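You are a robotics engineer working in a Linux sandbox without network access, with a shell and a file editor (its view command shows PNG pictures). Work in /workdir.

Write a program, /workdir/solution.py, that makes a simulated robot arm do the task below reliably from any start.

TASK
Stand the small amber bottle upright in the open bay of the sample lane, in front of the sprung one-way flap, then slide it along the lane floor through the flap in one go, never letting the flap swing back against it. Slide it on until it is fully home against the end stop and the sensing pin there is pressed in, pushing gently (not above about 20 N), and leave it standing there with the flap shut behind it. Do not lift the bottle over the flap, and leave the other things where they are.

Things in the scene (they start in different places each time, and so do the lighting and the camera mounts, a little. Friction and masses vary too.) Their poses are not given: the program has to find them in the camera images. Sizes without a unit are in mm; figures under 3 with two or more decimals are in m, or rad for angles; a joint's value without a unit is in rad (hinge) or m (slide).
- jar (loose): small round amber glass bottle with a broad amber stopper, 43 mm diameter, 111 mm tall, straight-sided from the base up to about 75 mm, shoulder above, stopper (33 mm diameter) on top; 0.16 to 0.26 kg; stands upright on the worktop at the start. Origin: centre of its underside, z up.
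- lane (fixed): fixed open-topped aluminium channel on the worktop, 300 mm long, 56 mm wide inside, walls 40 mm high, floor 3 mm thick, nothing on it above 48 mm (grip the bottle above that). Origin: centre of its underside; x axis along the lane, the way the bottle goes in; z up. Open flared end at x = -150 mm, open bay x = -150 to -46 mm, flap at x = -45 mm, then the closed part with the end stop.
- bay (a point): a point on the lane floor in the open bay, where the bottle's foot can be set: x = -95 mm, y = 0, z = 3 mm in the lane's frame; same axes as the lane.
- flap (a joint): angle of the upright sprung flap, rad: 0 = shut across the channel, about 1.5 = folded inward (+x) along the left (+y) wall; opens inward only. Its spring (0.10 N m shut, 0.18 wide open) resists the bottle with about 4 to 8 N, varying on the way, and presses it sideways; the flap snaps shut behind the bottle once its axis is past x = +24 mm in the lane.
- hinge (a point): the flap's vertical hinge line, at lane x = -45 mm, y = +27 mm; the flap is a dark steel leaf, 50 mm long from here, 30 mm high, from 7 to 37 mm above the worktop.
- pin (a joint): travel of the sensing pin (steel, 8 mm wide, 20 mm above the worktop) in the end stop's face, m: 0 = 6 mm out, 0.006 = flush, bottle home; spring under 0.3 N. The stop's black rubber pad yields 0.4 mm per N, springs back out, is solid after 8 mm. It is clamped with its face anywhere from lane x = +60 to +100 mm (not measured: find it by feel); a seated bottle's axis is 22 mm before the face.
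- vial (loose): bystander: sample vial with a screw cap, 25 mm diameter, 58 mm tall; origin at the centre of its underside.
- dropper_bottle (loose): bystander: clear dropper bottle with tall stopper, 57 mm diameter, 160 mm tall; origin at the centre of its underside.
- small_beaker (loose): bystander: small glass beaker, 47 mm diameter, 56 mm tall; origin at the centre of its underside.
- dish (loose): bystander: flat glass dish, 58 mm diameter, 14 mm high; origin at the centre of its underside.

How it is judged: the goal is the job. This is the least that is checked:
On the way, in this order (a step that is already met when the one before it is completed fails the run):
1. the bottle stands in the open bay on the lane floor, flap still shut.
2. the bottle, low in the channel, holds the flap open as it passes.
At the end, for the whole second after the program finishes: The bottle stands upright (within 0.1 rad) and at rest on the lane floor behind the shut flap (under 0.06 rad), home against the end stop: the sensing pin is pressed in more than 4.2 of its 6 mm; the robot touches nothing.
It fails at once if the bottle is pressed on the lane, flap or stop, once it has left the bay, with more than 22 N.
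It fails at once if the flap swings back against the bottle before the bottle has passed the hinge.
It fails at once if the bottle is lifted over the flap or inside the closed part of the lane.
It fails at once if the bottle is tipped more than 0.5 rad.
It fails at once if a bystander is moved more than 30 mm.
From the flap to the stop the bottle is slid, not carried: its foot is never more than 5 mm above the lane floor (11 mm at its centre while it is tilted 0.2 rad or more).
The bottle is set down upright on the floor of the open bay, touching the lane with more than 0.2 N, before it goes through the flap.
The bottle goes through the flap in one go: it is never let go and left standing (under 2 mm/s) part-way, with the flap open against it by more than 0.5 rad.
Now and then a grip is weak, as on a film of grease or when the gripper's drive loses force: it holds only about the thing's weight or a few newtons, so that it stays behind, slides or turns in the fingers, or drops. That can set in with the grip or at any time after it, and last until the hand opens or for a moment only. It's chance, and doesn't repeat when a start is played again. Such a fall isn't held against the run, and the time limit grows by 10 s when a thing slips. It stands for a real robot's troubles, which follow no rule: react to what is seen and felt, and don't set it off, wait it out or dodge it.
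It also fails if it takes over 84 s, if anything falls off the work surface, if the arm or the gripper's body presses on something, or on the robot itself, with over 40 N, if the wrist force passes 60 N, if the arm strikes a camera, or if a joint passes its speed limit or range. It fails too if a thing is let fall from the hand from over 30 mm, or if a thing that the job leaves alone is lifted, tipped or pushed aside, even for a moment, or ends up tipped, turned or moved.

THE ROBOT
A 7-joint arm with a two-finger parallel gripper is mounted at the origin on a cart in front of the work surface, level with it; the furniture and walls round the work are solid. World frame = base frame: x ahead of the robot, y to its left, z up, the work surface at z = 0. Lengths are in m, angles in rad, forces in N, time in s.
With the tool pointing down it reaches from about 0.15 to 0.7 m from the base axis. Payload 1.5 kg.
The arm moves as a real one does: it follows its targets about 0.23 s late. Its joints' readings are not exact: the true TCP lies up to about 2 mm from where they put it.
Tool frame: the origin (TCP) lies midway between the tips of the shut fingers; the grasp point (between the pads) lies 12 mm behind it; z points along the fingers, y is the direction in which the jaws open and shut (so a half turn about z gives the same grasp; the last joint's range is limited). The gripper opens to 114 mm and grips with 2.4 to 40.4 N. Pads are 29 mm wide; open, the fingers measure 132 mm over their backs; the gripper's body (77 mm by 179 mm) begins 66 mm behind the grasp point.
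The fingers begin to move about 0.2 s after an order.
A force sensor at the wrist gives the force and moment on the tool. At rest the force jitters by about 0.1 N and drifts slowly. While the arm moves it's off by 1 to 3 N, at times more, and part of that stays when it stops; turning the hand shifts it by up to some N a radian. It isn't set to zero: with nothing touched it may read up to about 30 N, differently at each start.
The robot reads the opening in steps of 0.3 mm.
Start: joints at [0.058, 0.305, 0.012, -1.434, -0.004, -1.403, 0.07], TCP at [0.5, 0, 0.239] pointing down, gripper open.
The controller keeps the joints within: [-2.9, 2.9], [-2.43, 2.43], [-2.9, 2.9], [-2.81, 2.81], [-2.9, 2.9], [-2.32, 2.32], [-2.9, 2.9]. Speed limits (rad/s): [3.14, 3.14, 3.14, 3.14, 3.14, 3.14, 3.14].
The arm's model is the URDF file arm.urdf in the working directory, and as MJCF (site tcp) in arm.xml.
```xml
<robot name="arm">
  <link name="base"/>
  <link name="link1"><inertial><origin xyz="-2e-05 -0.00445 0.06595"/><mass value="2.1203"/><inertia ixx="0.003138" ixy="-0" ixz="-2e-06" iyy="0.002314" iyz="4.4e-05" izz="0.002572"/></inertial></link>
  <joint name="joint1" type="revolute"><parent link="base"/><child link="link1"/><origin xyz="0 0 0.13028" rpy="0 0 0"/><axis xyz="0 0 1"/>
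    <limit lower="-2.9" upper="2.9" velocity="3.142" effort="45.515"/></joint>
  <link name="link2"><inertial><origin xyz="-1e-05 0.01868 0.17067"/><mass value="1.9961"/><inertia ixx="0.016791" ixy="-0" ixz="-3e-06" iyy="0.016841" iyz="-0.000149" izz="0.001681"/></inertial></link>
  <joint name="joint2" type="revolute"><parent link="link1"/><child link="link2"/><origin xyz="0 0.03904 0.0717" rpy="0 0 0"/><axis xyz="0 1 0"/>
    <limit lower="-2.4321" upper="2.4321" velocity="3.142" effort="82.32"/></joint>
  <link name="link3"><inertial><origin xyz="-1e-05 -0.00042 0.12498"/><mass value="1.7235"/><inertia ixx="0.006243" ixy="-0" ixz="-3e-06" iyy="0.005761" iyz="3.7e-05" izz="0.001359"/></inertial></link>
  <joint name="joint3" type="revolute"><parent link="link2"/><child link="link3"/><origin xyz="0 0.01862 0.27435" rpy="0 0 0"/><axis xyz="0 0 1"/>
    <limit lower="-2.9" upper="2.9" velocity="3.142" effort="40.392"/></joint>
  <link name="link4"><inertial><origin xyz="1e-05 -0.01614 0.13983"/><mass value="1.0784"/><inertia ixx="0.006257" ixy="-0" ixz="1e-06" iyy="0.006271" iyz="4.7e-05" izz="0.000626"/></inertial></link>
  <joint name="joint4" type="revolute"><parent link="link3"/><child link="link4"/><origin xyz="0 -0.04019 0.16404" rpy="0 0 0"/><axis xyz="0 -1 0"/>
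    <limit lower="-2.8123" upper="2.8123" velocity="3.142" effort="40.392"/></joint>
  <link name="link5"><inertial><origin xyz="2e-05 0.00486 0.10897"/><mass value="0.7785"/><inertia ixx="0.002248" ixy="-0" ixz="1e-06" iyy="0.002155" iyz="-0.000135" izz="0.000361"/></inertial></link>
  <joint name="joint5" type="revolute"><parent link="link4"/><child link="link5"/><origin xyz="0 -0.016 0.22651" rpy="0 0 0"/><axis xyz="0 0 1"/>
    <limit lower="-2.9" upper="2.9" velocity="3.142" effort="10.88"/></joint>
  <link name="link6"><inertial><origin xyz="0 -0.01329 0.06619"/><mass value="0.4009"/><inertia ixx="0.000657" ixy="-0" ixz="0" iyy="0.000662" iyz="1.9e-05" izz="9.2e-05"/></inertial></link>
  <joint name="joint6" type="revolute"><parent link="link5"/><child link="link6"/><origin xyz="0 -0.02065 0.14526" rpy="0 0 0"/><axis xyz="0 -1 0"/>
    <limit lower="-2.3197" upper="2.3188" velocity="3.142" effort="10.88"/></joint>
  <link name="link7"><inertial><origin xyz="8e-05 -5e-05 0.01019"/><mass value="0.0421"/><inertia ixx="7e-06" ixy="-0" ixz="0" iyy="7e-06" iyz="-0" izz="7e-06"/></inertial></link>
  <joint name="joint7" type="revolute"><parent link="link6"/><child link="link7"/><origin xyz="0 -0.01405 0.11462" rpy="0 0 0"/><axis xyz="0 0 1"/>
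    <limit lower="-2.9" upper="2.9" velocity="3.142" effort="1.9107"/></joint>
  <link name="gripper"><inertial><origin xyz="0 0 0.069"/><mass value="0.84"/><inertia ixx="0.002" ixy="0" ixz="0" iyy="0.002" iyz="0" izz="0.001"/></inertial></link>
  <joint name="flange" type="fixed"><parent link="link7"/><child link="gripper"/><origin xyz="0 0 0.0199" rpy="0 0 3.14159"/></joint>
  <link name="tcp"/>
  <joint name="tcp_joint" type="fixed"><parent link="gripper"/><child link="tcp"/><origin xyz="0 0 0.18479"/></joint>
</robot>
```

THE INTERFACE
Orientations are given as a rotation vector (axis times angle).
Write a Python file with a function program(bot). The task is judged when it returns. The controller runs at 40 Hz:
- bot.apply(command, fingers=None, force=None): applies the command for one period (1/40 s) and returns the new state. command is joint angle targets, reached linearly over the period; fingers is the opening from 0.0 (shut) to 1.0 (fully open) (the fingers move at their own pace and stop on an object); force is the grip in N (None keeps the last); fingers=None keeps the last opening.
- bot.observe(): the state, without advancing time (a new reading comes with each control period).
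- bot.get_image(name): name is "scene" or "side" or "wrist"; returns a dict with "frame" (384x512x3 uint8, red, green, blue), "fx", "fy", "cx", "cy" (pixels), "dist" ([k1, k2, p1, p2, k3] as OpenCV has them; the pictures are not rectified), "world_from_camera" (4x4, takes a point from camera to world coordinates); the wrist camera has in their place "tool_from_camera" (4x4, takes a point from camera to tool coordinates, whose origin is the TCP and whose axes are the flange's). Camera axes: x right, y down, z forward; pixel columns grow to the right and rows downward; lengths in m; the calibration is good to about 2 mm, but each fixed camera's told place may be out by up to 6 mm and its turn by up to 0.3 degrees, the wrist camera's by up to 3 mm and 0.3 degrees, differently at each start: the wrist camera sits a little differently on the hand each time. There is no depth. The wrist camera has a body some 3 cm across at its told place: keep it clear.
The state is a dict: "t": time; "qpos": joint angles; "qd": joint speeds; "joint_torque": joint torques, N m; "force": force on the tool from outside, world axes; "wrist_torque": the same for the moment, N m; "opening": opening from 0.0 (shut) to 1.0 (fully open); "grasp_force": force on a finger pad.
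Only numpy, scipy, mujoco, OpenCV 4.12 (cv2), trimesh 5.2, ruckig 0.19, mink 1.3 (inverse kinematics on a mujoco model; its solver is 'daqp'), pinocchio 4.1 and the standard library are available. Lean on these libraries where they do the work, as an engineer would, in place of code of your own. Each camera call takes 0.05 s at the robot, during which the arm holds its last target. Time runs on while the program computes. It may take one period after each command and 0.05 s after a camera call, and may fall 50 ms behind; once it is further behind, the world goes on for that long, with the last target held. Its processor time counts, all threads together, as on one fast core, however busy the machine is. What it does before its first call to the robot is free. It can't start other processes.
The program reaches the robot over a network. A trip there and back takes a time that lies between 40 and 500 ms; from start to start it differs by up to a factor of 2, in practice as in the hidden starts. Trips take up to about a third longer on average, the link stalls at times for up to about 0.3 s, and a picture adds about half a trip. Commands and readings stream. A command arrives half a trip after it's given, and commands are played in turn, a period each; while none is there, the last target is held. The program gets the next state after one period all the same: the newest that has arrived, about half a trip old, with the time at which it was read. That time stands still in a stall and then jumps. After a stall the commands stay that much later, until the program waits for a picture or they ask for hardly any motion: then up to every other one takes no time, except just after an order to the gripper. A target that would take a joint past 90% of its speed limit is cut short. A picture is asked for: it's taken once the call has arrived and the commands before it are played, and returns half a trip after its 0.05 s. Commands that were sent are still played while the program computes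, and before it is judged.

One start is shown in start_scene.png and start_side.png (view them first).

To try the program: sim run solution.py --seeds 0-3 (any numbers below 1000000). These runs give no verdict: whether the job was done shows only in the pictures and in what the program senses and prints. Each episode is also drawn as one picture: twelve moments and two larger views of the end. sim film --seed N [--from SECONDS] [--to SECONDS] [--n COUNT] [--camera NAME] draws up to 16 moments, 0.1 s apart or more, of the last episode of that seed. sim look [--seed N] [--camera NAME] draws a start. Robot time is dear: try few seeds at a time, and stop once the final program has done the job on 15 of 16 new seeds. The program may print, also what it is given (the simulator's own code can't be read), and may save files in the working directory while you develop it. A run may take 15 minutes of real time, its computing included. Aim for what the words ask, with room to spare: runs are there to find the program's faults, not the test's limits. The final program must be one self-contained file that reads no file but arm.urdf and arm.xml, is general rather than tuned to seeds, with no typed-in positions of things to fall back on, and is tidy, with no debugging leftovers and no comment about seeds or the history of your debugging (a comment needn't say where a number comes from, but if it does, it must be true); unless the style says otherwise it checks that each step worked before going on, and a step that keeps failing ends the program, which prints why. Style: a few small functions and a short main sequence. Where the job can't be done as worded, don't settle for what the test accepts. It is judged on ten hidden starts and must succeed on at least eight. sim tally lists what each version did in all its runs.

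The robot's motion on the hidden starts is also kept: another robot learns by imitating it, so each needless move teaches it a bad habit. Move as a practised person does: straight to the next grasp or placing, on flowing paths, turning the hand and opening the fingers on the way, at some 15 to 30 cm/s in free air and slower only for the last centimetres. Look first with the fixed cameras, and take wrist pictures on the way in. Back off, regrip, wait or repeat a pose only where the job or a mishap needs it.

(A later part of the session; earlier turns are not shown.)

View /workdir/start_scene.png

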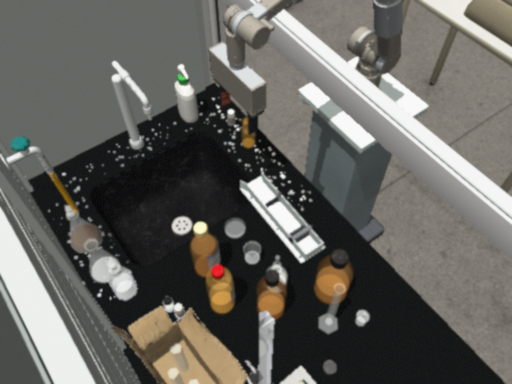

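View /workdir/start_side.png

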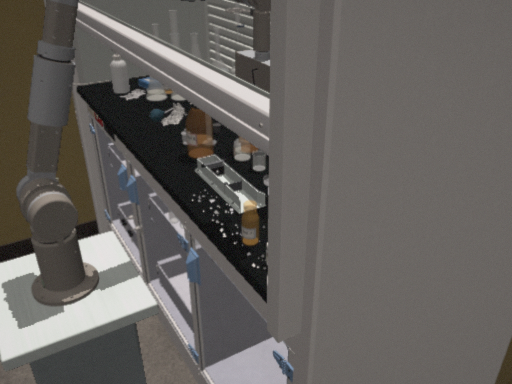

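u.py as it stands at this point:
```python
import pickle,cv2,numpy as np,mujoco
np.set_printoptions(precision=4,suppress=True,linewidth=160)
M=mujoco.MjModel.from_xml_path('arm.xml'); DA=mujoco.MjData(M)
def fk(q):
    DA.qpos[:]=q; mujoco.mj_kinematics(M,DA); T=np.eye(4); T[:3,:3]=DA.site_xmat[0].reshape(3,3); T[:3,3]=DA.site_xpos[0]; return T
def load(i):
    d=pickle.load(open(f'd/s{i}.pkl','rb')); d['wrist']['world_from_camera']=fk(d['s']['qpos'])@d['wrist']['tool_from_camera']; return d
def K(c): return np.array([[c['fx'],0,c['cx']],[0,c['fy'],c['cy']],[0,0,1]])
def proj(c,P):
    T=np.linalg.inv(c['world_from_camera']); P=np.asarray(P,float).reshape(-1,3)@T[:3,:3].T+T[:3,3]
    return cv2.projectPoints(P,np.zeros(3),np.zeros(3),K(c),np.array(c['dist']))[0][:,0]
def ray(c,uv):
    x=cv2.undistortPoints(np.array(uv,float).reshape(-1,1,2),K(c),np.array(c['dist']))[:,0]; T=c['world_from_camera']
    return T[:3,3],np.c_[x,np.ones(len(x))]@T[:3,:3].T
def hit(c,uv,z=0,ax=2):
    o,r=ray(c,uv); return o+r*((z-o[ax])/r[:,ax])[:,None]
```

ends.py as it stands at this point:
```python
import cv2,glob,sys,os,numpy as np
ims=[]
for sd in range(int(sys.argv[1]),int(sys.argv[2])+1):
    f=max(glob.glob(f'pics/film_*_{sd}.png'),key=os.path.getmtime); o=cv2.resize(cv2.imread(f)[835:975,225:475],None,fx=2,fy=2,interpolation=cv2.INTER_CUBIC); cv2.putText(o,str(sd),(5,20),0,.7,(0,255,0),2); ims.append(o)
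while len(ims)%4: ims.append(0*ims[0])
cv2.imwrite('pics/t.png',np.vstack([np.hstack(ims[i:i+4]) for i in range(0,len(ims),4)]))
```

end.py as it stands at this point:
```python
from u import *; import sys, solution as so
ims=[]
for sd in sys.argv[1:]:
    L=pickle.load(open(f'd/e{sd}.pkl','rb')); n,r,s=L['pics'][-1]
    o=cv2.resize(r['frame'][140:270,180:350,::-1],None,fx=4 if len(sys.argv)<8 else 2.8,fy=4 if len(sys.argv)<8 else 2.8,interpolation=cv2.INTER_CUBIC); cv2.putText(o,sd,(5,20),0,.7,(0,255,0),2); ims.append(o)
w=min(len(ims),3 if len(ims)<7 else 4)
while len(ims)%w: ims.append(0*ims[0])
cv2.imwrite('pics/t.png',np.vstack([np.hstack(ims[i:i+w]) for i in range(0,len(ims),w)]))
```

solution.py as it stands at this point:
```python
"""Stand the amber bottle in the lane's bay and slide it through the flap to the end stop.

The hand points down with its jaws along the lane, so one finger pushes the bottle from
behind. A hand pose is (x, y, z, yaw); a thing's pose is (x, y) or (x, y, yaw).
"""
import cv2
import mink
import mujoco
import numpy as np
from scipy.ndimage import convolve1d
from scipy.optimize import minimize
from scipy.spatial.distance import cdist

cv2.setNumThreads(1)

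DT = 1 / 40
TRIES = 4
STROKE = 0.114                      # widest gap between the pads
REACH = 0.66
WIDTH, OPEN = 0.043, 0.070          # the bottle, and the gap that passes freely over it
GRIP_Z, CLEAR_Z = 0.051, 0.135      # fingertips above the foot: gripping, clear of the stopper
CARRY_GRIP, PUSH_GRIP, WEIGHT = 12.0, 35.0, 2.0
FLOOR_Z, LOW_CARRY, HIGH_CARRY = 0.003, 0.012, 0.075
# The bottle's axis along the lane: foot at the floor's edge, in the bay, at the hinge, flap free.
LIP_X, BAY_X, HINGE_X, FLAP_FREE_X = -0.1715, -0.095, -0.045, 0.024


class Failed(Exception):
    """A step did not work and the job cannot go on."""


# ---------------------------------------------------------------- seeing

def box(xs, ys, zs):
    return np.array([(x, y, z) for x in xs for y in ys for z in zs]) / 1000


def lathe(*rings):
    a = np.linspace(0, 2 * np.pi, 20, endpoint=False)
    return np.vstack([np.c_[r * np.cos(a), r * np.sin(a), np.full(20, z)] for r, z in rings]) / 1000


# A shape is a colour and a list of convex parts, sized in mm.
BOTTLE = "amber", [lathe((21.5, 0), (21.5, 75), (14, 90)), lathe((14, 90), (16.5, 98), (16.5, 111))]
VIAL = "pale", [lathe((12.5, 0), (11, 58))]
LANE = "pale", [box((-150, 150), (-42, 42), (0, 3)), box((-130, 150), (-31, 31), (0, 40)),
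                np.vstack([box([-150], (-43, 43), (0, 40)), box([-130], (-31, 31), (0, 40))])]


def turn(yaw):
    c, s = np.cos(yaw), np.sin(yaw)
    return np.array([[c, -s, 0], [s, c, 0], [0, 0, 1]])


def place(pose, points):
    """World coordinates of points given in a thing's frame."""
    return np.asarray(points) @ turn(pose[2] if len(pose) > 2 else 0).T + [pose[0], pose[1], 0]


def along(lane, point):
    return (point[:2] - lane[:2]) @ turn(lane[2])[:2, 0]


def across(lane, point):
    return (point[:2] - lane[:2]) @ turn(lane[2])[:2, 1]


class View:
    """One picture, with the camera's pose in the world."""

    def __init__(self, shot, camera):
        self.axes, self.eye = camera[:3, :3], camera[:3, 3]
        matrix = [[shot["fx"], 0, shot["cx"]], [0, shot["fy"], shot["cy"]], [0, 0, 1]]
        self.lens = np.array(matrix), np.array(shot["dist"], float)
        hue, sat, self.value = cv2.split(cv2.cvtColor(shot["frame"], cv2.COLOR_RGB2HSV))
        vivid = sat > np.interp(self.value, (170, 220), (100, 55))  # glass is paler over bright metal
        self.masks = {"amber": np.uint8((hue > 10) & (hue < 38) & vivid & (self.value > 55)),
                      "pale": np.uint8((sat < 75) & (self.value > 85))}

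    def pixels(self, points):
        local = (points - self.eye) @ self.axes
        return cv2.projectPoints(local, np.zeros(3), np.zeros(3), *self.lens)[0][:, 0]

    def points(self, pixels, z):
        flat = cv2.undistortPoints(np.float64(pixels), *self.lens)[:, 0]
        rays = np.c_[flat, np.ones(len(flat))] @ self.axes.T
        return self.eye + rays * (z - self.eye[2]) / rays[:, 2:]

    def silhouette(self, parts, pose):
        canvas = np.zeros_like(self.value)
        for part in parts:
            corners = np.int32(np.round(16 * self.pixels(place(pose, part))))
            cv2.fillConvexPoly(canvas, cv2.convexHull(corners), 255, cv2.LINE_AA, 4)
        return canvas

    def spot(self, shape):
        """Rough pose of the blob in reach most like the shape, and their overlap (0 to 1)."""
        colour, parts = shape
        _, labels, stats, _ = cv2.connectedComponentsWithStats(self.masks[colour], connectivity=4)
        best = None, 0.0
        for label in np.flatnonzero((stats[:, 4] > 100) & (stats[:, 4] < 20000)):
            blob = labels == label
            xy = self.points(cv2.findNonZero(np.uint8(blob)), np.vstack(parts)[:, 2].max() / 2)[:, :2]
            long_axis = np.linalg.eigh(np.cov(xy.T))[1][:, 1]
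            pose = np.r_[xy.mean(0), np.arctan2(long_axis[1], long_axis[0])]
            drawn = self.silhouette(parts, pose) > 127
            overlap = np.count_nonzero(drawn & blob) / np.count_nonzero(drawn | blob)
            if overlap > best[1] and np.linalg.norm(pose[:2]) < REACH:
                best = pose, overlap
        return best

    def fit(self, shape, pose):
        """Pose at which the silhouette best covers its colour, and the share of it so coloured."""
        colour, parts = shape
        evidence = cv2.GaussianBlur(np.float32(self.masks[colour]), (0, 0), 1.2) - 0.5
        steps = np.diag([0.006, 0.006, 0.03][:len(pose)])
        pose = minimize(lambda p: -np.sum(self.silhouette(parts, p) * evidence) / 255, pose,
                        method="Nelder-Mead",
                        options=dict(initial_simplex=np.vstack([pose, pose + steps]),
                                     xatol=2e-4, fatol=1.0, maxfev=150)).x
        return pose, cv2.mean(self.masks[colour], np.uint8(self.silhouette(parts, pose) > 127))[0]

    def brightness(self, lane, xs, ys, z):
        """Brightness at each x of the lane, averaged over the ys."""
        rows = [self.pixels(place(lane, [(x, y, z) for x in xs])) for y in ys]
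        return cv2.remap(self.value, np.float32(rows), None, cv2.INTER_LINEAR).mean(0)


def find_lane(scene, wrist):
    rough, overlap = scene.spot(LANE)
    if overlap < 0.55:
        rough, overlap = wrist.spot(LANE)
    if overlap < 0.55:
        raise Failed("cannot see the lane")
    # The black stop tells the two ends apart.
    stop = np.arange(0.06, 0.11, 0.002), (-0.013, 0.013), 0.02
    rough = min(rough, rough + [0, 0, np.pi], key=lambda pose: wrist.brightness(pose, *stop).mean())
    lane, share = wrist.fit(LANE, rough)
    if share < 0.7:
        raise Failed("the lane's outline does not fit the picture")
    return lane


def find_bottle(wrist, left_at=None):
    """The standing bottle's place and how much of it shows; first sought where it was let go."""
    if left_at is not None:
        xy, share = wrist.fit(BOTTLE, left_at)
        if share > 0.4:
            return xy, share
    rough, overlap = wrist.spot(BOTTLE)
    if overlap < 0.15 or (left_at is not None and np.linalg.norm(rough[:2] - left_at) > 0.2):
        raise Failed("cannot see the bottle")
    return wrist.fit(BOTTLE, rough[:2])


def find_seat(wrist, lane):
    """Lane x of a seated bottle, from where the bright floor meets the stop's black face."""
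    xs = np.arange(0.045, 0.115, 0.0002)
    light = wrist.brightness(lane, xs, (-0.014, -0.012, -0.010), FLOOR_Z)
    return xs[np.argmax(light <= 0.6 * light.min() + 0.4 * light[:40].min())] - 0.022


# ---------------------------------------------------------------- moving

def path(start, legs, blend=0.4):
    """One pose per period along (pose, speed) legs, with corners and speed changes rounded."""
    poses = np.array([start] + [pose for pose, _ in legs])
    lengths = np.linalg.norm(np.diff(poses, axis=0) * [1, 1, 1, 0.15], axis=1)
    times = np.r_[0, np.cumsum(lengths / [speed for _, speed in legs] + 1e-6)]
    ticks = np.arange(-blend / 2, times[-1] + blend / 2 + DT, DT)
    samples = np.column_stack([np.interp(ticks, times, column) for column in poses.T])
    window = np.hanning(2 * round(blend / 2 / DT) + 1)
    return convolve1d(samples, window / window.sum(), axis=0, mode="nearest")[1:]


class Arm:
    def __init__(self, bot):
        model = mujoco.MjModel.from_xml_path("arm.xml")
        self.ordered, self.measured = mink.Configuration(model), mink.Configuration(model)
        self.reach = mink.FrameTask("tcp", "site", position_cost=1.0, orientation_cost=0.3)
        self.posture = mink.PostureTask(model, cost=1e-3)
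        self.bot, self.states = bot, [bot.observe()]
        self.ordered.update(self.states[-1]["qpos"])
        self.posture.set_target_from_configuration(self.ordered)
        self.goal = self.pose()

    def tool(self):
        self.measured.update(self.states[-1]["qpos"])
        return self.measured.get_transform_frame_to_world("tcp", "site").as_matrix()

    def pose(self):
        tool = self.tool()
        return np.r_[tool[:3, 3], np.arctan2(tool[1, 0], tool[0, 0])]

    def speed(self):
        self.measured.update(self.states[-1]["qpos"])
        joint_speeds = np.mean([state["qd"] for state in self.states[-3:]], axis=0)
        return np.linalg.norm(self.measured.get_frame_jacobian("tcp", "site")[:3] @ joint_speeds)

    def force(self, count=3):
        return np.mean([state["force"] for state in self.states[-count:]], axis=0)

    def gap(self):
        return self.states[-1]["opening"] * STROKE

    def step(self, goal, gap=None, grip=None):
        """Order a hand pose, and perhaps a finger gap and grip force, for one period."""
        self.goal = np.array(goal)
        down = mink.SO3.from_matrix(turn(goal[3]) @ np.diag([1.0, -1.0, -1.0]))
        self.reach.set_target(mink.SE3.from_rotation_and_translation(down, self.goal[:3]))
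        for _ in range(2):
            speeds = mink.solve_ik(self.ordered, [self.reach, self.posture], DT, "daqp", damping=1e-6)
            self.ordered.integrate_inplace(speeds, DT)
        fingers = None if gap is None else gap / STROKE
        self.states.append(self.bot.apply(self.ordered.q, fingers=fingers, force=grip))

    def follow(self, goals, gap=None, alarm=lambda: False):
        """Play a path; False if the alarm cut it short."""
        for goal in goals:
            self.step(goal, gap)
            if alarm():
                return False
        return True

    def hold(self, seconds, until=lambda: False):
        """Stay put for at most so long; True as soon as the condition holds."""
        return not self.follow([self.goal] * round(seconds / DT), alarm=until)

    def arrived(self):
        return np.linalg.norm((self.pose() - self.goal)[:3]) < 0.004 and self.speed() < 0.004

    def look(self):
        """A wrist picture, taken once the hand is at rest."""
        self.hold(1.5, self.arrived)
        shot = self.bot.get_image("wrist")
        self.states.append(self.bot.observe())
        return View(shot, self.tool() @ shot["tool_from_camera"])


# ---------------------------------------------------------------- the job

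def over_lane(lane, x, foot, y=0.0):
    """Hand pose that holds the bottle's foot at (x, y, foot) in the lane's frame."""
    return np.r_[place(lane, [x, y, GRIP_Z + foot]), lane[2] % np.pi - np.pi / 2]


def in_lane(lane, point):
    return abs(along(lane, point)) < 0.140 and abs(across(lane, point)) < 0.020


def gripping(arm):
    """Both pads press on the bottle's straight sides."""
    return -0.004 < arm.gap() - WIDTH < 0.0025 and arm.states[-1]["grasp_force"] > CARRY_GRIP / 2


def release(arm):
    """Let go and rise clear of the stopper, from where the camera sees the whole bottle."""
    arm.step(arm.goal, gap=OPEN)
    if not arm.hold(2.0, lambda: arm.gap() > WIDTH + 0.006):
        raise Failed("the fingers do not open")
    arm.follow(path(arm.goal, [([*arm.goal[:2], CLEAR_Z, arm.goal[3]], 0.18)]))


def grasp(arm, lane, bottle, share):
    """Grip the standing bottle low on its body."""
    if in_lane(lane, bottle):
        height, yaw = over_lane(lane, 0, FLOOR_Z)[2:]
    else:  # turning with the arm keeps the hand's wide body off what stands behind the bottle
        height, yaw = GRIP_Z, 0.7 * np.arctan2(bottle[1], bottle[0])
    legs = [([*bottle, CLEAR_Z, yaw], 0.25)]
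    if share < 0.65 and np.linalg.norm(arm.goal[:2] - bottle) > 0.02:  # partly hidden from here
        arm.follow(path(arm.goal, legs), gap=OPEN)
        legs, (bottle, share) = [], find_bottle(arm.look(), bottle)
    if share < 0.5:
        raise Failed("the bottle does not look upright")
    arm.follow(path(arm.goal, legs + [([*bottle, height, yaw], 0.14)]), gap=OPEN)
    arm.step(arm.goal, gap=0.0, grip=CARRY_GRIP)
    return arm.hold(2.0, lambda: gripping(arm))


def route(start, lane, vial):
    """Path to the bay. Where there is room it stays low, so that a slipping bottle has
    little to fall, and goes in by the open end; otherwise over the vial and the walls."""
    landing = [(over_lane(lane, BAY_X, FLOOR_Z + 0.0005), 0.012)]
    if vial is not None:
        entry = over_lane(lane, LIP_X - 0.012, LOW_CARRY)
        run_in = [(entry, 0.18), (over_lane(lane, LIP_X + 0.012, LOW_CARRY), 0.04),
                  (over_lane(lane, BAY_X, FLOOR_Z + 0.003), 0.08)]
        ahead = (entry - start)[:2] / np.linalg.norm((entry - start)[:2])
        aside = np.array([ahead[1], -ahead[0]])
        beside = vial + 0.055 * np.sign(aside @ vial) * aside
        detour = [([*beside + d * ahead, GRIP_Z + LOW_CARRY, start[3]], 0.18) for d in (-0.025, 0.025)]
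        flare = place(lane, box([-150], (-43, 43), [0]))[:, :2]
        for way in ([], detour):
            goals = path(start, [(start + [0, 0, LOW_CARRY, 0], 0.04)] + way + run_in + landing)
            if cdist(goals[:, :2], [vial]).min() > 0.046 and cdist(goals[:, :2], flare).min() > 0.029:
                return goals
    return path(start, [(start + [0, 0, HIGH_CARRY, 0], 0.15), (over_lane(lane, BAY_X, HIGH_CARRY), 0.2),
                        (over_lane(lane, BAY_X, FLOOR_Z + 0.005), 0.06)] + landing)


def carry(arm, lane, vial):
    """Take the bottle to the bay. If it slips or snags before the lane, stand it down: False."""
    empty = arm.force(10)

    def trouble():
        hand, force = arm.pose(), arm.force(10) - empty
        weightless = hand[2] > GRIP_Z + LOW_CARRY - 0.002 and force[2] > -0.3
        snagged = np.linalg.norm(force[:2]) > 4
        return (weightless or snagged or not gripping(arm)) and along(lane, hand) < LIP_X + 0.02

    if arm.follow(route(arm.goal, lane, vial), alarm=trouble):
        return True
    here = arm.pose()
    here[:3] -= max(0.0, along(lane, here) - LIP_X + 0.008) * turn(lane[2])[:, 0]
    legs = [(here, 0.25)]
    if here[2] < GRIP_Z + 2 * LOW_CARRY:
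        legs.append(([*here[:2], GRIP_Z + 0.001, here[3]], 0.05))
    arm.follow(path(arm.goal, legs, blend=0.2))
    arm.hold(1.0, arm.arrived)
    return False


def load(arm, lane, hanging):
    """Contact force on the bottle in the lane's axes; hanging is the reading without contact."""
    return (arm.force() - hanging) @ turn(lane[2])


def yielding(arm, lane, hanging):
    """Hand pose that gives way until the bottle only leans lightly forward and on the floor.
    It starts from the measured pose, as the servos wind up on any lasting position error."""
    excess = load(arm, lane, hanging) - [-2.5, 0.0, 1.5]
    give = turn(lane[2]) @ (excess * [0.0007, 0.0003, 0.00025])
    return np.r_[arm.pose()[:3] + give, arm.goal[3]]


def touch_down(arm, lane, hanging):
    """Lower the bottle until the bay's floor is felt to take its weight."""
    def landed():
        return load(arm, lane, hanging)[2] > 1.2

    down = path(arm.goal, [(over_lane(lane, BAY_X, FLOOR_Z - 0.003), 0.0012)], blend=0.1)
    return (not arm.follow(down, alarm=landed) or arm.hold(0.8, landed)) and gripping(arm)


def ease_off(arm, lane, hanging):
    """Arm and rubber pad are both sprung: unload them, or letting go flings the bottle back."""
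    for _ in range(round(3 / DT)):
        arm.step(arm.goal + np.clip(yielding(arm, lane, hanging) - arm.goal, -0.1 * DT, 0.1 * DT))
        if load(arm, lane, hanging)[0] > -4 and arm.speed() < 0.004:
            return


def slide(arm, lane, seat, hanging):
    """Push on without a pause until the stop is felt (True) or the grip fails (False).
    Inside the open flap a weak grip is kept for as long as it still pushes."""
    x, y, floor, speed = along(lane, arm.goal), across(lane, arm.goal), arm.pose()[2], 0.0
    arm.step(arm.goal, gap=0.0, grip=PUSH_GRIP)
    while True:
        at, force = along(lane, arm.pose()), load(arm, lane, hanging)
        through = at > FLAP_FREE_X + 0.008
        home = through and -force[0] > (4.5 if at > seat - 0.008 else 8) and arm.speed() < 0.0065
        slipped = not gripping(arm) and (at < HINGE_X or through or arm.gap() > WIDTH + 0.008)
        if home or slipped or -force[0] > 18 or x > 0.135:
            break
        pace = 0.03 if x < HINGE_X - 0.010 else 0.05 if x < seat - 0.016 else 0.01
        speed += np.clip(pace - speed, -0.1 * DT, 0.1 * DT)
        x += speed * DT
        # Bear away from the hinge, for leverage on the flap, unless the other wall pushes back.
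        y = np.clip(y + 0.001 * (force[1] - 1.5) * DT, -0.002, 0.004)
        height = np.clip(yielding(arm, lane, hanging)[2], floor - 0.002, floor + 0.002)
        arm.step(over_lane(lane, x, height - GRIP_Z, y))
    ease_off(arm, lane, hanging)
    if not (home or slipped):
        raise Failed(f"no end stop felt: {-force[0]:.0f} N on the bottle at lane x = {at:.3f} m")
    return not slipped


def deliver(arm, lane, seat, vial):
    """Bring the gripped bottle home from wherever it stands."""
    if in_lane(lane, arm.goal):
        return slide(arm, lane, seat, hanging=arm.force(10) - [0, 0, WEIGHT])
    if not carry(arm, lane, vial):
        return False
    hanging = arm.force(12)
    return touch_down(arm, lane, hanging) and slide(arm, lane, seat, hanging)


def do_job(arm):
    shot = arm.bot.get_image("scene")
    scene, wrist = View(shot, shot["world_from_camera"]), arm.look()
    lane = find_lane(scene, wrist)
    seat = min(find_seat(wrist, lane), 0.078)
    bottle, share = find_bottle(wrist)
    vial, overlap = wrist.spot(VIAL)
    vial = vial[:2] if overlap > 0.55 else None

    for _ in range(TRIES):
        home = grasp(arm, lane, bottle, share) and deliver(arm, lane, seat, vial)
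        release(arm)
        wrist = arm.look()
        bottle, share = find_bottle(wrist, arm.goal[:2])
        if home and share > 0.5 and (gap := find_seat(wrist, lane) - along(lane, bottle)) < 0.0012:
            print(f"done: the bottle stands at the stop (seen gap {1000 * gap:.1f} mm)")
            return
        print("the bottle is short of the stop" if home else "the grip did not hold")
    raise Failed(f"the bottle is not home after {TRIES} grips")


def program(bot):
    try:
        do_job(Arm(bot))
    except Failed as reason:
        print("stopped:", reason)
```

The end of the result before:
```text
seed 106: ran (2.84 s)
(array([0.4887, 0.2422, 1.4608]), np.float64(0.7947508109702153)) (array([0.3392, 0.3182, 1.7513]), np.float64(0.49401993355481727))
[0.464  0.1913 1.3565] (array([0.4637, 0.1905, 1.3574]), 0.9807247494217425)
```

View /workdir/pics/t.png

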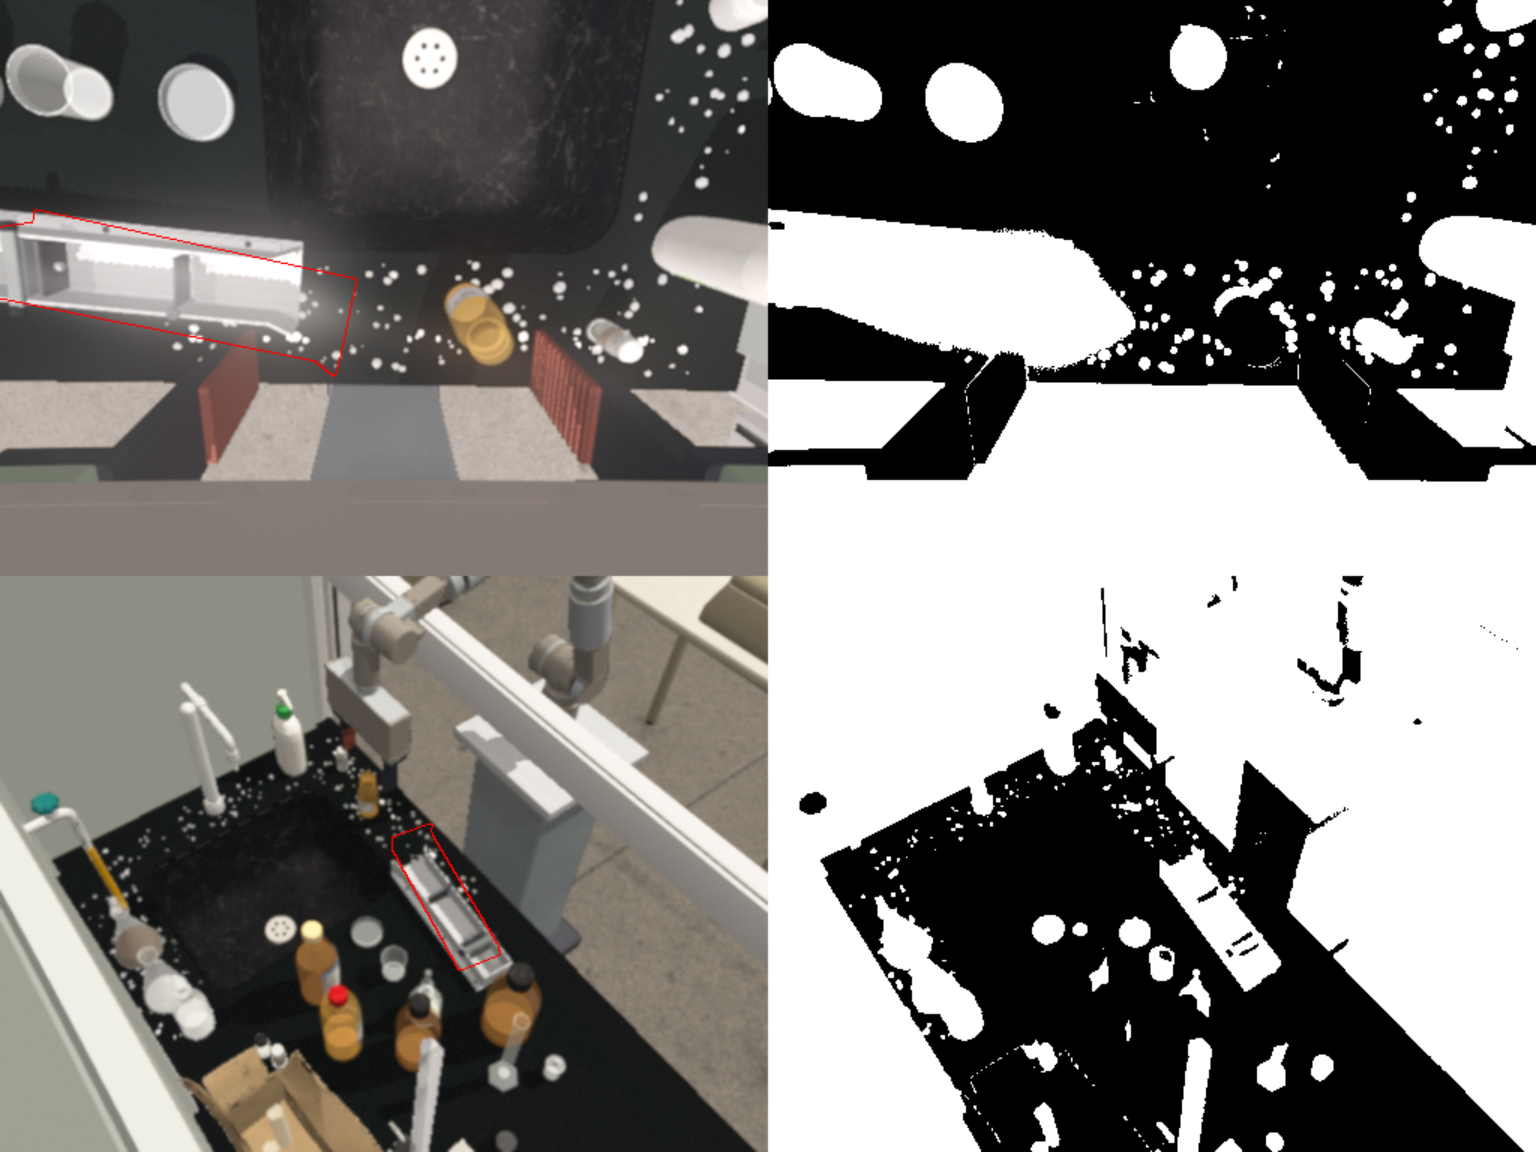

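```bash
cd /workdir; cp solution.py old.py; python - <<'E'
s=open('solution.py').read()
def R(a,b):
    global s
    assert a in s,a
    s=s.replace(a,b)
a=s.index('        self.masks ='); b=s.index('    def pixels')
s=s[:a]+'''        self.tints = {"amber": 255 * np.uint8((hue > 10) & (hue < 38) & vivid & (self.value > 55)),
                      "pale": self.value * ((sat < 75) | (self.value < 55))}

'''+s[b:]
a=s.index('    def spot('); b=s.index('    def brightness')
s=s[:a]+'''    def blobs(self, colour):
        """Patches of a colour, cut at several levels because glare spreads round bright things."""
        for level in (85, 120, 155):
            mask = np.uint8(self.tints[colour] > level)
            _, labels, stats, _ = cv2.connectedComponentsWithStats(mask, connectivity=4)
            for label in np.flatnonzero((stats[:, 4] > 100) & (stats[:, 4] < 20000)):
                yield labels == label

    def spot(self, shape):
        """Rough pose of the blob in reach most like the shape, and their overlap (0 to 1)."""
        colour, parts = shape
        best = None, 0.0
        for blob in self.blobs(colour):
            xy = self.points(cv2.findNonZero(np.uint8(blob)), np.vstack(parts)[:, 2].max() / 2)[:, :2]
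            long_axis = np.linalg.eigh(np.cov(xy.T))[1][:, 1]
            pose = np.r_[xy.mean(0), np.arctan2(long_axis[1], long_axis[0])]
            drawn = self.silhouette(parts, pose) > 127
            overlap = np.count_nonzero(drawn & blob) / np.count_nonzero(drawn | blob)
            if overlap > best[1] and np.linalg.norm(pose[:2]) < REACH:
                best = pose, overlap
        return best

    def fit(self, shape, pose):
        """Pose with the most contrast across the shape's outline, coarse to fine, and the share
        of the silhouette that shows the shape's colour."""
        colour, parts = shape
        tint = np.sqrt(np.float32(self.tints[colour]) / 255)
        for blur in (10, 2.5):
            contrast = cv2.GaussianBlur(tint, (0, 0), 1) - cv2.GaussianBlur(tint, (0, 0), blur)
            steps = blur * np.diag([0.0006, 0.0006, 0.003][:len(pose)])
            pose = minimize(lambda p: -np.sum(self.silhouette(parts, p) * contrast) / 255, pose,
                            method="Nelder-Mead",
                            options=dict(initial_simplex=np.vstack([pose, pose + steps]),
                                         xatol=1e-4 * blur, fatol=1.0, maxfev=120)).x
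        return pose, np.mean(self.tints[colour][self.silhouette(parts, pose) > 127] > 85)

'''+s[b:]
R('''    rough, overlap = scene.spot(LANE)
    if overlap < 0.55:
        rough, overlap = wrist.spot(LANE)
    if overlap < 0.55:''','''    rough, overlap = scene.spot(LANE)
    if overlap < 0.6:
        rough, overlap = wrist.spot(LANE)
    if overlap < 0.6:''')
R('''    if share < 0.7:
        raise Failed("the lane's outline does not fit the picture")''','''    if share < 0.7 or np.any(np.abs(lane - rough) > (0.035, 0.035, 0.08)):
        raise Failed("the lane's outline does not fit where it was spotted")''')
R('''        if home and share > 0.5 and (gap := find_seat(wrist, lane) - along(lane, bottle)) < 0.0012:''','''        gap = find_seat(wrist, lane) - along(lane, bottle)
        if home and share > 0.5 and -0.004 < gap < 0.0012:''')
R('"the bottle is short of the stop"','"the bottle is not seen at the stop"')
open('solution.py','w').write(s)
E
cat > t6.py <<'E'
from u import *; import solution as so, old, time, glob
def starts():
    for i in list(range(12))+[106]: yield i,load(i)
    for i in (20,21,22,23):
        L=pickle.load(open(f'd/e{i}.pkl','rb')); n,r,s=L['pics'][1]; r['world_from_camera']=fk(s['qpos'])@r['tool_from_camera']; yield i,{'scene':L['pics'][0][1],'wrist':r}
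ims=[]
for i,d in starts():
    res=[]
    for m in (old,so):
        t=time.process_time(); W,S=[m.View(d[n],d[n]['world_from_camera']) for n in ('wrist','scene')]
        l=m.find_lane(S,W); b,sh=m.find_bottle(W); v,o=W.spot(m.VIAL); res.append((l,b,v)); t=time.process_time()-t
    r,ov=S.spot(so.LANE); r[2]%=np.pi
    sp=max(np.abs(W.fit(so.LANE,l+e)[0]-l)[:2].max() for e in ([.018,.018,.04],[-.018,.018,-.04],[.018,-.018,-.04],[-.018,-.018,.04]))
    print(i,'dlane',(1e3*(l-res[0][0])).round(1),'rough %.2f'%ov,(1e3*(r-l)).round(),'basin %.1f'%(1e3*sp),'djar',(1e3*(b-res[0][1])).round(1),'%.2f'%sh,'vial %.2f'%o,(1e3*(v-res[0][2])[:2]).round(),'seat %.1f'%(1e3*so.find_seat(W,l)),'t %.2f'%t)
    o=cv2.resize(d['wrist']['frame'][:,:,::-1],None,fx=2,fy=2,interpolation=cv2.INTER_CUBIC)
    for sh,p in ((so.BOTTLE,b),(so.LANE,l),(so.VIAL,v)):
        for q in sh[1]: cv2.polylines(o,[cv2.convexHull(np.int32(16*(2*W.pixels(so.place(p,q))+.5)))],True,(0,0,255),1,cv2.LINE_AA,4)
    if i in (2,7,9,10,106,22): ims.append(o[220:560])
cv2.imwrite('pics/t.png',np.vstack([np.hstack(ims[i:i+2]) for i in range(0,6,2)]))
for sd in (1,2,3,4,5,6,7,8,9,10,20,21,22,23):
  L=pickle.load(open(f'd/e{sd}.pkl','rb')); o=[]
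  for n,r,s in L['pics'][2:]:
    p=fk(s['qpos'])[:2,3]; w=so.View(r,fk(s['qpos'])@r['tool_from_camera']); b,sh=so.find_bottle(w,p); o.append('(%.2f dy %.1f gap %.1f)'%(sh,1e3*(so.across(L['lane'],b)-so.across(L['lane'],p)),1e3*(so.find_seat(w,L['lane'])-so.along(L['lane'],b))))
  print(sd,*o)
E
python t6.py
```

View /workdir/pics/t.png

```text
0 dlane [-0.   0.  -0.3] rough 0.85 [-1. 12. -7.] basin 0.2 djar [0.8 0.3] 0.81 vial 0.77 [1. 1.] seat 69.6 t 0.11
1 dlane [-0.1  0.1  0.4] rough 0.82 [14. 10. -3.] basin 0.2 djar [0.8 1.4] 0.91 vial 0.89 [0. 0.] seat 56.4 t 0.11
2 dlane [-0.2  0.6 -2.8] rough 0.81 [11. 22. 16.] basin 0.2 djar [1.2 0.9] 0.80 vial 0.81 [-1.  1.] seat 41.6 t 0.12
3 dlane [ 0.2 -0.   6.1] rough 0.80 [10. 10. -9.] basin 0.2 djar [0.  0.2] 0.90 vial 0.75 [-1. -1.] seat 46.0 t 0.12
4 dlane [-0.1  0.5  1. ] rough 0.84 [ -1.   3. -15.] basin 0.2 djar [0.9 1.7] 0.88 vial 0.71 [-1.  2.] seat 45.4 t 0.11
5 dlane [0.1 0.1 0.5] rough 0.75 [ 7.  6. -2.] basin 0.2 djar [0.5 0.6] 0.83 vial 0.50 [ -68. -116.] seat 42.2 t 0.12
6 dlane [0.1 0.4 0.6] rough 0.84 [10.  5.  1.] basin 0.2 djar [ 1.7 -0. ] 0.82 vial 0.74 [0. 0.] seat 54.6 t 0.11
7 dlane [-0.2  0.5 -1.5] rough 0.76 [ 7. 16.  3.] basin 0.2 djar [0.2 1.2] 0.81 vial 0.86 [0. 0.] seat 72.6 t 0.12
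8 dlane [0.1 0.4 0.8] rough 0.83 [14. 10.  3.] basin 0.5 djar [1.9 1. ] 0.83 vial 0.73 [0. 0.] seat 54.6 t 0.11
9 dlane [-1.1  5.1  1.5] rough 0.82 [ 3. 16.  4.] basin 0.3 djar [1.7 0.8] 0.74 vial 0.67 [0. 0.] seat 75.2 t 0.11
10 dlane [-0.1  0.5  0.5] rough 0.84 [  6.  14. -16.] basin 0.2 djar [-1.7  1.8] 0.68 vial 0.76 [0. 0.] seat 73.2 t 0.11
11 dlane [-0.4 -0.3 -4.6] rough 0.82 [ 6. 12. 17.] basin 0.5 djar [0.6 1.1] 0.90 vial 0.92 [0. 0.] seat 45.6 t 0.10
106 dlane [ 18.7  47.8 116.5] rough 0.79 [  6.   3. -12.] basin 33.6 djar [0.5 0.3] 0.79 vial 0.76 [ 0. -0.] seat 48.0 t 0.11
20 dlane [ 0.2  1.3 -1.5] rough 0.79 [ 7.  6. -8.] basin 0.1 djar [0.7 1. ] 0.83 vial 0.74 [ 2. -1.] seat 80.6 t 0.11
21 dlane [-0.1 -0.  -0.9] rough 0.71 [ 9. 14. -6.] basin 0.1 djar [0.8 0.1] 0.90 vial 0.62 [ 2. -1.] seat 45.0 t 0.12
22 dlane [-0.   0.4  0.9] rough 0.84 [-3. 14. -7.] basin 0.2 djar [-2.1  2.8] 0.50 vial 0.87 [0. 0.] seat 72.2 t 0.12
23 dlane [-0.1  0.3 -1.8] rough 0.82 [ 6. 11. 10.] basin 0.2 djar [0.  0.4] 0.87 vial 0.79 [0. 0.] seat 49.6 t 0.12
1 (0.87 dy -2.8 gap -0.1)
2 (0.83 dy 1.3 gap -1.5) (0.83 dy -0.5 gap -1.5)
3 (0.90 dy 17.1 gap 230.1) (0.87 dy 1.4 gap -0.2)
4 (0.78 dy 1.8 gap 195.7) (0.67 dy 3.2 gap -0.1)
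5 (0.80 dy -0.6 gap 0.4)
6 (0.73 dy 1.1 gap 127.3) (0.72 dy 1.2 gap 126.3) (0.67 dy -4.1 gap 0.7)
7 (0.85 dy -0.2 gap -0.4)
8 (0.84 dy 2.8 gap 6.7) (0.85 dy -0.9 gap -0.1)
9 (0.70 dy 1.5 gap -0.2)
10 (0.86 dy 1.0 gap 0.6)
20 (0.83 dy -1.1 gap 0.3)
21 (0.84 dy -0.6 gap -0.2)
22 (0.82 dy 0.5 gap 393.4) (0.77 dy 1.0 gap 0.0)
23 (0.90 dy -1.2 gap -0.5)
```

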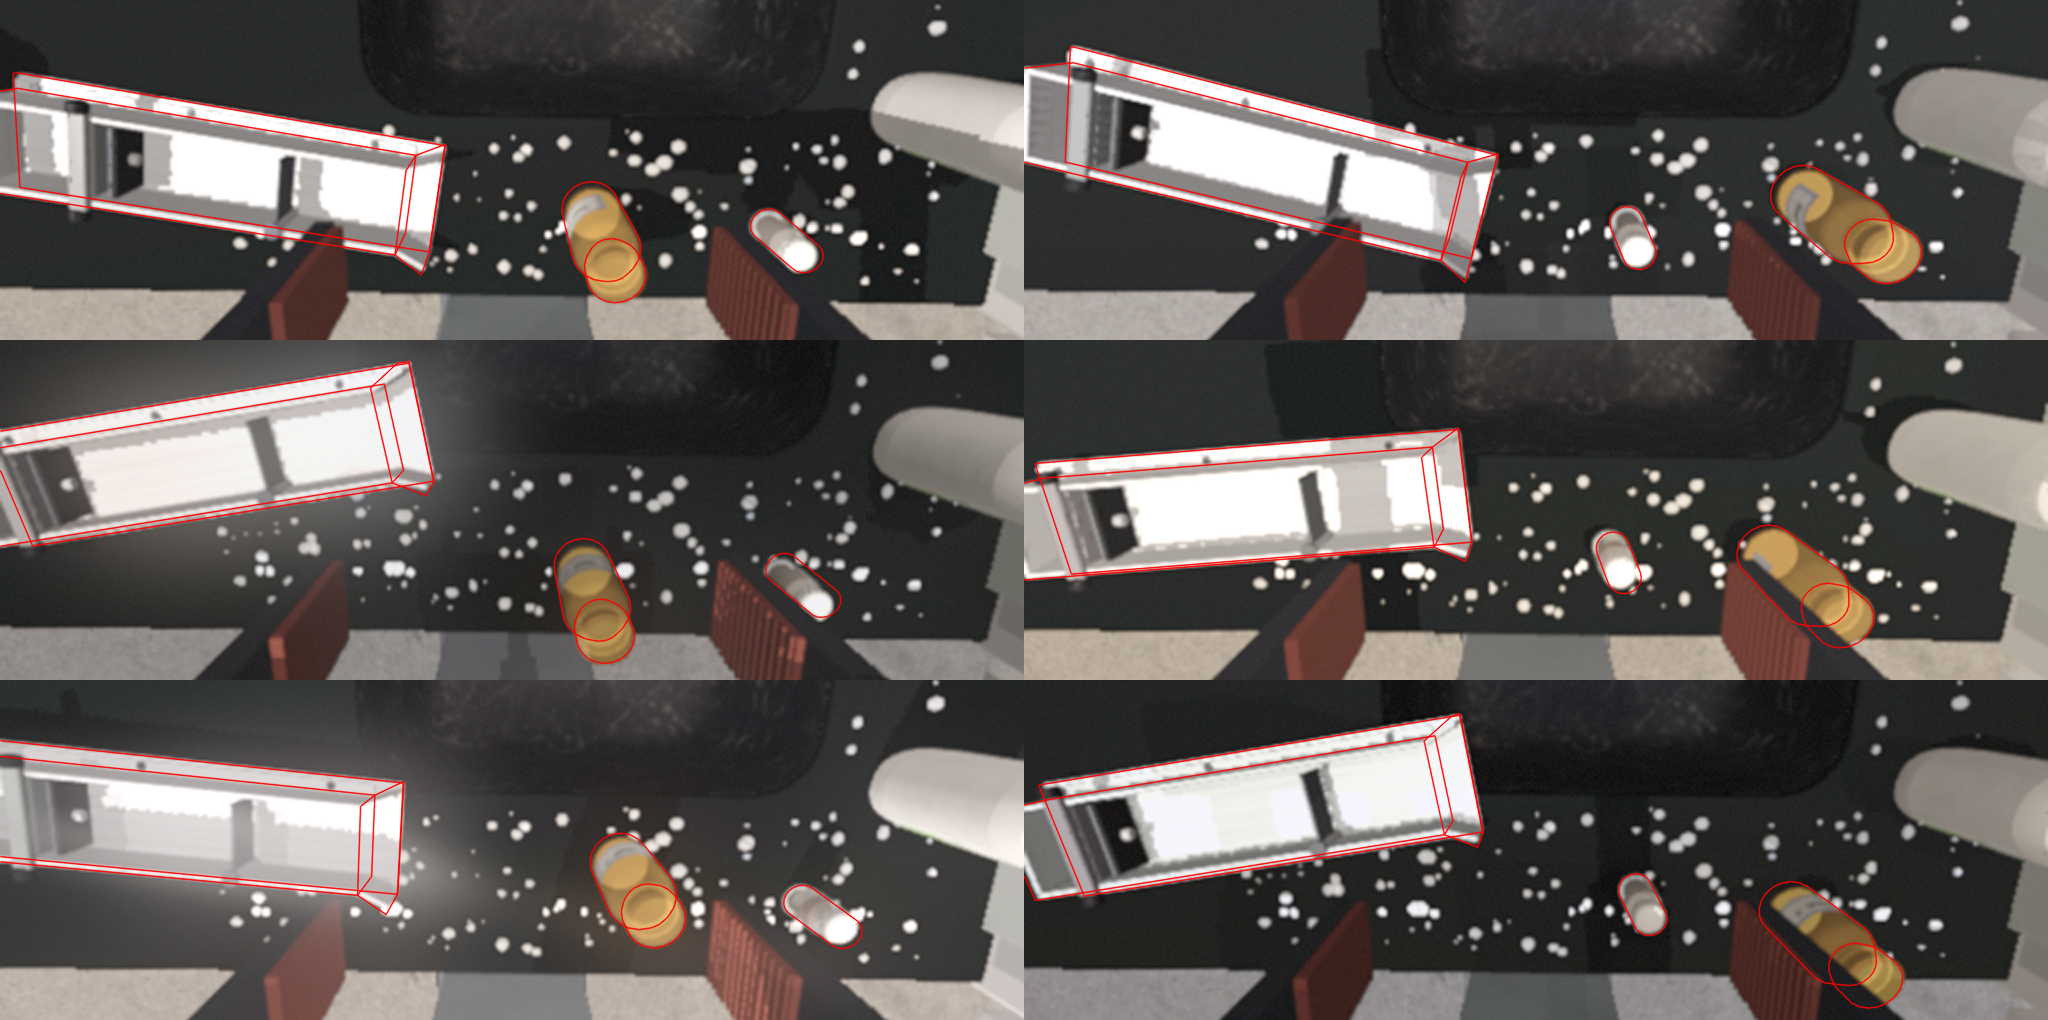

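```bash
cd /workdir; python - <<'E'
s=open('solution.py').read()
def R(a,b):
    global s
    assert a in s,a
    s=s.replace(a,b)
R("(10, 2.5)","(5, 2.5)"); R("[0.0006, 0.0006, 0.003]","[0.001, 0.001, 0.004]")
R("gap < 0.0012","gap < 0.0016"); R("overlap > 0.55","overlap > 0.58")
R('''    rough, overlap = scene.spot(LANE)
    if overlap < 0.6:
        rough, overlap = wrist.spot(LANE)
    if overlap < 0.6:
        raise''','''    for view in (scene, wrist):
        rough, overlap = view.spot(LANE)
        if overlap > 0.6:
            break
    else:
        raise''')
R('''    lane, share = wrist.fit(LANE, rough)
''','''    rough, _ = view.fit(LANE, rough)
    lane, share = wrist.fit(LANE, rough)
''')
R("(0.035, 0.035, 0.08)","(0.025, 0.025, 0.06)")
open('solution.py','w').write(s)
E
sed -i 's/r\[2\]%=np.pi$/r[2]%=np.pi; r=S.fit(so.LANE,r)[0]; wo=np.abs(so.find_lane(W,W)-l)[:2].max()*1e3 if W.spot(so.LANE)[1]>.6 else -1/; s/,.t %.2f.%t)/,"t %.2f wristonly %.1f"%(t,wo))/; s/\.018/.014/g' t6.py; python t6.py | head -17
```

```text
0 dlane [0.  0.  0.1] rough 0.85 [-6.  2.  2.] basin 31.1 djar [0.7 0.3] 0.81 vial 0.77 [1. 1.] seat 69.6 t 0.13 wristonly 0.0
1 dlane [-0.1  0.2  0.1] rough 0.82 [10.  1. 10.] basin 0.3 djar [0.9 1.3] 0.91 vial 0.89 [0. 0.] seat 56.4 t 0.14 wristonly 0.0
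2 dlane [-0.2  0.4 -2.7] rough 0.81 [ 4. 11. 14.] basin 36.3 djar [1.2 0.8] 0.80 vial 0.81 [-1.  1.] seat 41.8 t 0.14 wristonly 0.1
3 dlane [0.1 0.  4.6] rough 0.80 [ 5. -4.  2.] basin 34.0 djar [0.5 0.3] 0.90 vial 0.75 [-1. -1.] seat 46.0 t 0.12 wristonly 0.1
4 dlane [-0.1  0.4  0.9] rough 0.84 [-4. -5.  9.] basin 14.6 djar [0.7 1.5] 0.88 vial 0.71 [-1.  2.] seat 45.4 t 0.12 wristonly 0.1
5 dlane [0.  0.1 0.8] rough 0.75 [ 1. -4. 10.] basin 31.8 djar [0.8 0.4] 0.83 vial 0.50 [ -68. -116.] seat 42.2 t 0.12 wristonly 0.0
6 dlane [0.1 0.3 0.1] rough 0.84 [ 7. -9.  6.] basin 0.3 djar [1.6 0. ] 0.82 vial 0.74 [0. 0.] seat 54.6 t 0.11 wristonly 0.0
7 dlane [-0.1  0.5 -2.5] rough 0.76 [-2.  3.  5.] basin 28.5 djar [0.4 1.4] 0.81 vial 0.86 [0. 0.] seat 72.6 t 0.12 wristonly 0.1
8 dlane [-0.1  0.5  2.2] rough 0.83 [ 9. -2. 11.] basin 15.8 djar [1.7 1. ] 0.83 vial 0.73 [0. 0.] seat 54.4 t 0.13 wristonly 0.1
9 dlane [-1.1  4.8  1. ] rough 0.82 [-1.  7. 13.] basin 14.9 djar [1.6 0.8] 0.74 vial 0.67 [0. 0.] seat 75.6 t 0.13 wristonly 0.1
10 dlane [-0.   0.3  0.5] rough 0.84 [3. 4. 5.] basin 0.1 djar [-1.7  1.8] 0.68 vial 0.76 [0. 0.] seat 73.4 t 0.12 wristonly 0.0
11 dlane [-0.5 -0.5 -4.3] rough 0.82 [-3. -1. 13.] basin 0.3 djar [0.6 1.1] 0.90 vial 0.92 [0. 0.] seat 45.8 t 0.12 wristonly 0.1
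106 dlane [ 18.6  47.6 117.7] rough 0.79 [ 1. -6. 11.] basin 23.2 djar [-16.9 -10.6] 0.69 vial 0.76 [ 0. -0.] seat 48.2 t 0.12 wristonly 0.3
20 dlane [ 0.2  1.3 -1.3] rough 0.79 [ 1. -3.  6.] basin 24.3 djar [0.7 0.9] 0.83 vial 0.74 [ 2. -1.] seat 80.6 t 0.13 wristonly 0.1
21 dlane [-0.1 -0.  -0.8] rough 0.71 [ 2.  2. 14.] basin 0.2 djar [0.9 0.2] 0.90 vial 0.62 [ 2. -1.] seat 45.0 t 0.13 wristonly 0.1
22 dlane [0.1 0.4 1. ] rough 0.84 [-6.  4.  3.] basin 16.3 djar [ 8.3 -8.6] 0.45 vial 0.87 [0. 0.] seat 72.2 t 0.13 wristonly 0.1
23 dlane [-0.2  0.  -2.4] rough 0.82 [ 0.  4. 10.] basin 22.1 djar [0.1 0.6] 0.87 vial 0.79 [0. 0.] seat 49.8 t 0.12 wristonly 0.1
```

```bash
cd /workdir; python - <<'E'
s=open('solution.py').read()
a=s.index('    def fit('); b=s.index('    def brightness')
s=s[:a]+'''    def search(self, parts, pose, contrast, span=24):
        """The pose shifted to the silhouette's best match within span pixels."""
        drawn = self.silhouette(parts, pose)
        x, y, w, h = cv2.boundingRect(drawn)
        window = np.pad(contrast, span)[y:y + h + 2 * span, x:x + w + 2 * span]
        scores = cv2.matchTemplate(window, np.float32(drawn[y:y + h, x:x + w]), cv2.TM_CCORR)
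        middle = np.array([[x + w / 2, y + h / 2]])
        was, now = self.points([middle, middle + cv2.minMaxLoc(scores)[3] - span], mid_height(parts))
        return pose + (now - was)[:len(pose)]

    def fit(self, shape, pose):
        """Nearby pose with the most contrast across the shape's outline, and the share of the
        silhouette that shows the shape's colour."""
        colour, parts = shape
        tint = np.sqrt(np.float32(self.tints[colour]) / 255)
        contrast = cv2.GaussianBlur(tint, (0, 0), 1) - cv2.GaussianBlur(tint, (0, 0), 4)
        pose = self.search(parts, pose, contrast)
        steps = np.diag([0.003, 0.003, 0.02][:len(pose)])
        pose = minimize(lambda p: -np.sum(self.silhouette(parts, p) * contrast) / 255, pose,
                        method="Nelder-Mead",
                        options=dict(initial_simplex=np.vstack([pose, pose + steps]),
                                     xatol=2e-4, fatol=1.0, maxfev=150)).x
        return pose, np.mean(self.tints[colour][self.silhouette(parts, pose) > 127] > 85)

'''+s[b:]
s=s.replace("np.vstack(parts)[:, 2].max() / 2)[:, :2]","mid_height(parts))[:, :2]")
s=s.replace('def turn(','''def mid_height(parts):
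    return np.vstack(parts)[:, 2].max() / 2


def turn(''')
open('solution.py','w').write(s)
E
python t6.py
```

```text
0 dlane [-0.  -0.  -0.5] rough 0.85 [-6.  3.  0.] basin 0.1 djar [0.8 0.2] 0.81 vial 0.77 [1. 1.] seat 69.6 t 0.11 wristonly 0.0
1 dlane [-0.1  0.4  0.4] rough 0.82 [10.  1.  8.] basin 0.5 djar [0.6 0.8] 0.91 vial 0.89 [0. 0.] seat 56.2 t 0.10 wristonly 0.1
2 dlane [-0.3  0.6 -2.1] rough 0.81 [ 5. 11. 15.] basin 0.1 djar [1.  0.7] 0.80 vial 0.81 [-1.  1.] seat 41.6 t 0.09 wristonly 0.1
3 dlane [0.2 0.3 6.3] rough 0.80 [ 5. -4.  3.] basin 0.3 djar [-0. -0.] 0.90 vial 0.75 [-1. -1.] seat 45.8 t 0.09 wristonly 0.2
4 dlane [-0.2  0.4 -0.9] rough 0.84 [-4. -4.  9.] basin 0.3 djar [0.6 1. ] 0.88 vial 0.71 [-1.  2.] seat 45.4 t 0.10 wristonly 0.2
5 dlane [-0.1  0.2  1.7] rough 0.75 [ 1. -4. 12.] basin 0.2 djar [0.6 0.6] 0.83 vial 0.50 [ -68. -116.] seat 42.2 t 0.10 wristonly 0.0
6 dlane [-0.1  0.3  2.2] rough 0.84 [ 7. -9.  4.] basin 0.1 djar [ 1.3 -0.1] 0.82 vial 0.74 [0. 0.] seat 54.6 t 0.09 wristonly 0.1
7 dlane [-0.2  0.5 -0.9] rough 0.76 [-2.  3.  3.] basin 0.1 djar [0.  0.8] 0.81 vial 0.86 [0. 0.] seat 72.6 t 0.10 wristonly 0.1
8 dlane [0.1 0.6 1.1] rough 0.83 [ 9. -2. 13.] basin 0.4 djar [1.4 0.9] 0.83 vial 0.73 [0. 0.] seat 54.2 t 0.10 wristonly 0.4
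9 dlane [-1.1  5.3  1.9] rough 0.82 [-1.  7. 12.] basin 0.5 djar [1.4 0.7] 0.74 vial 0.67 [0. 0.] seat 75.2 t 0.10 wristonly 0.5
10 dlane [-0.   0.3  0.3] rough 0.84 [3. 4. 3.] basin 0.4 djar [-1.8  1.4] 0.68 vial 0.76 [0. 0.] seat 73.4 t 0.10 wristonly 0.1
11 dlane [-0.3  0.  -4.2] rough 0.82 [-2. -1. 14.] basin 0.4 djar [0.3 0.8] 0.90 vial 0.92 [0. 0.] seat 45.2 t 0.10 wristonly 0.4
106 dlane [ 18.4  47.4 115.1] rough 0.79 [ 1. -5. 11.] basin 0.2 djar [0.7 0.3] 0.79 vial 0.76 [ 0. -0.] seat 48.4 t 0.09 wristonly 0.1
20 dlane [ 0.2  1.3 -1.3] rough 0.79 [ 1. -3.  5.] basin 0.3 djar [0.3 0.6] 0.83 vial 0.74 [ 2. -1.] seat 80.6 t 0.10 wristonly 0.1
21 dlane [-0.1  0.  -0.4] rough 0.71 [ 2.  2. 14.] basin 0.2 djar [0.7 0.2] 0.90 vial 0.62 [ 2. -1.] seat 45.0 t 0.11 wristonly 0.2
22 dlane [0.1 0.3 1.3] rough 0.84 [-6.  5.  5.] basin 0.1 djar [-2.3  2.5] 0.51 vial 0.87 [0. 0.] seat 72.2 t 0.11 wristonly 0.3
23 dlane [-0.1  0.2 -2.3] rough 0.82 [ 0.  4. 10.] basin 0.5 djar [0.1 0.6] 0.87 vial 0.79 [0. 0.] seat 49.6 t 0.09 wristonly 0.1
1 (0.87 dy -2.8 gap -0.3)
2 (0.83 dy 1.4 gap -1.1) (0.83 dy -0.5 gap -1.0)
3 (0.90 dy 17.2 gap 230.1) (0.87 dy 1.8 gap -0.5)
4 (0.78 dy 2.1 gap 195.8) (0.67 dy 3.2 gap -0.1)
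5 (0.80 dy -0.4 gap 0.1)
6 (0.73 dy 1.3 gap 127.3) (0.72 dy 1.3 gap 126.3) (0.68 dy -4.2 gap 0.2)
7 (0.86 dy -0.1 gap -0.5)
8 (0.84 dy 3.1 gap 6.8) (0.85 dy -0.8 gap -0.4)
9 (0.70 dy 1.6 gap -0.1)
10 (0.86 dy 1.4 gap 0.4)
20 (0.84 dy -0.8 gap -0.2)
21 (0.84 dy -0.5 gap -0.4)
22 (0.82 dy 0.8 gap 393.4) (0.77 dy 0.9 gap -0.3)
23 (0.89 dy -1.0 gap -0.6)
```

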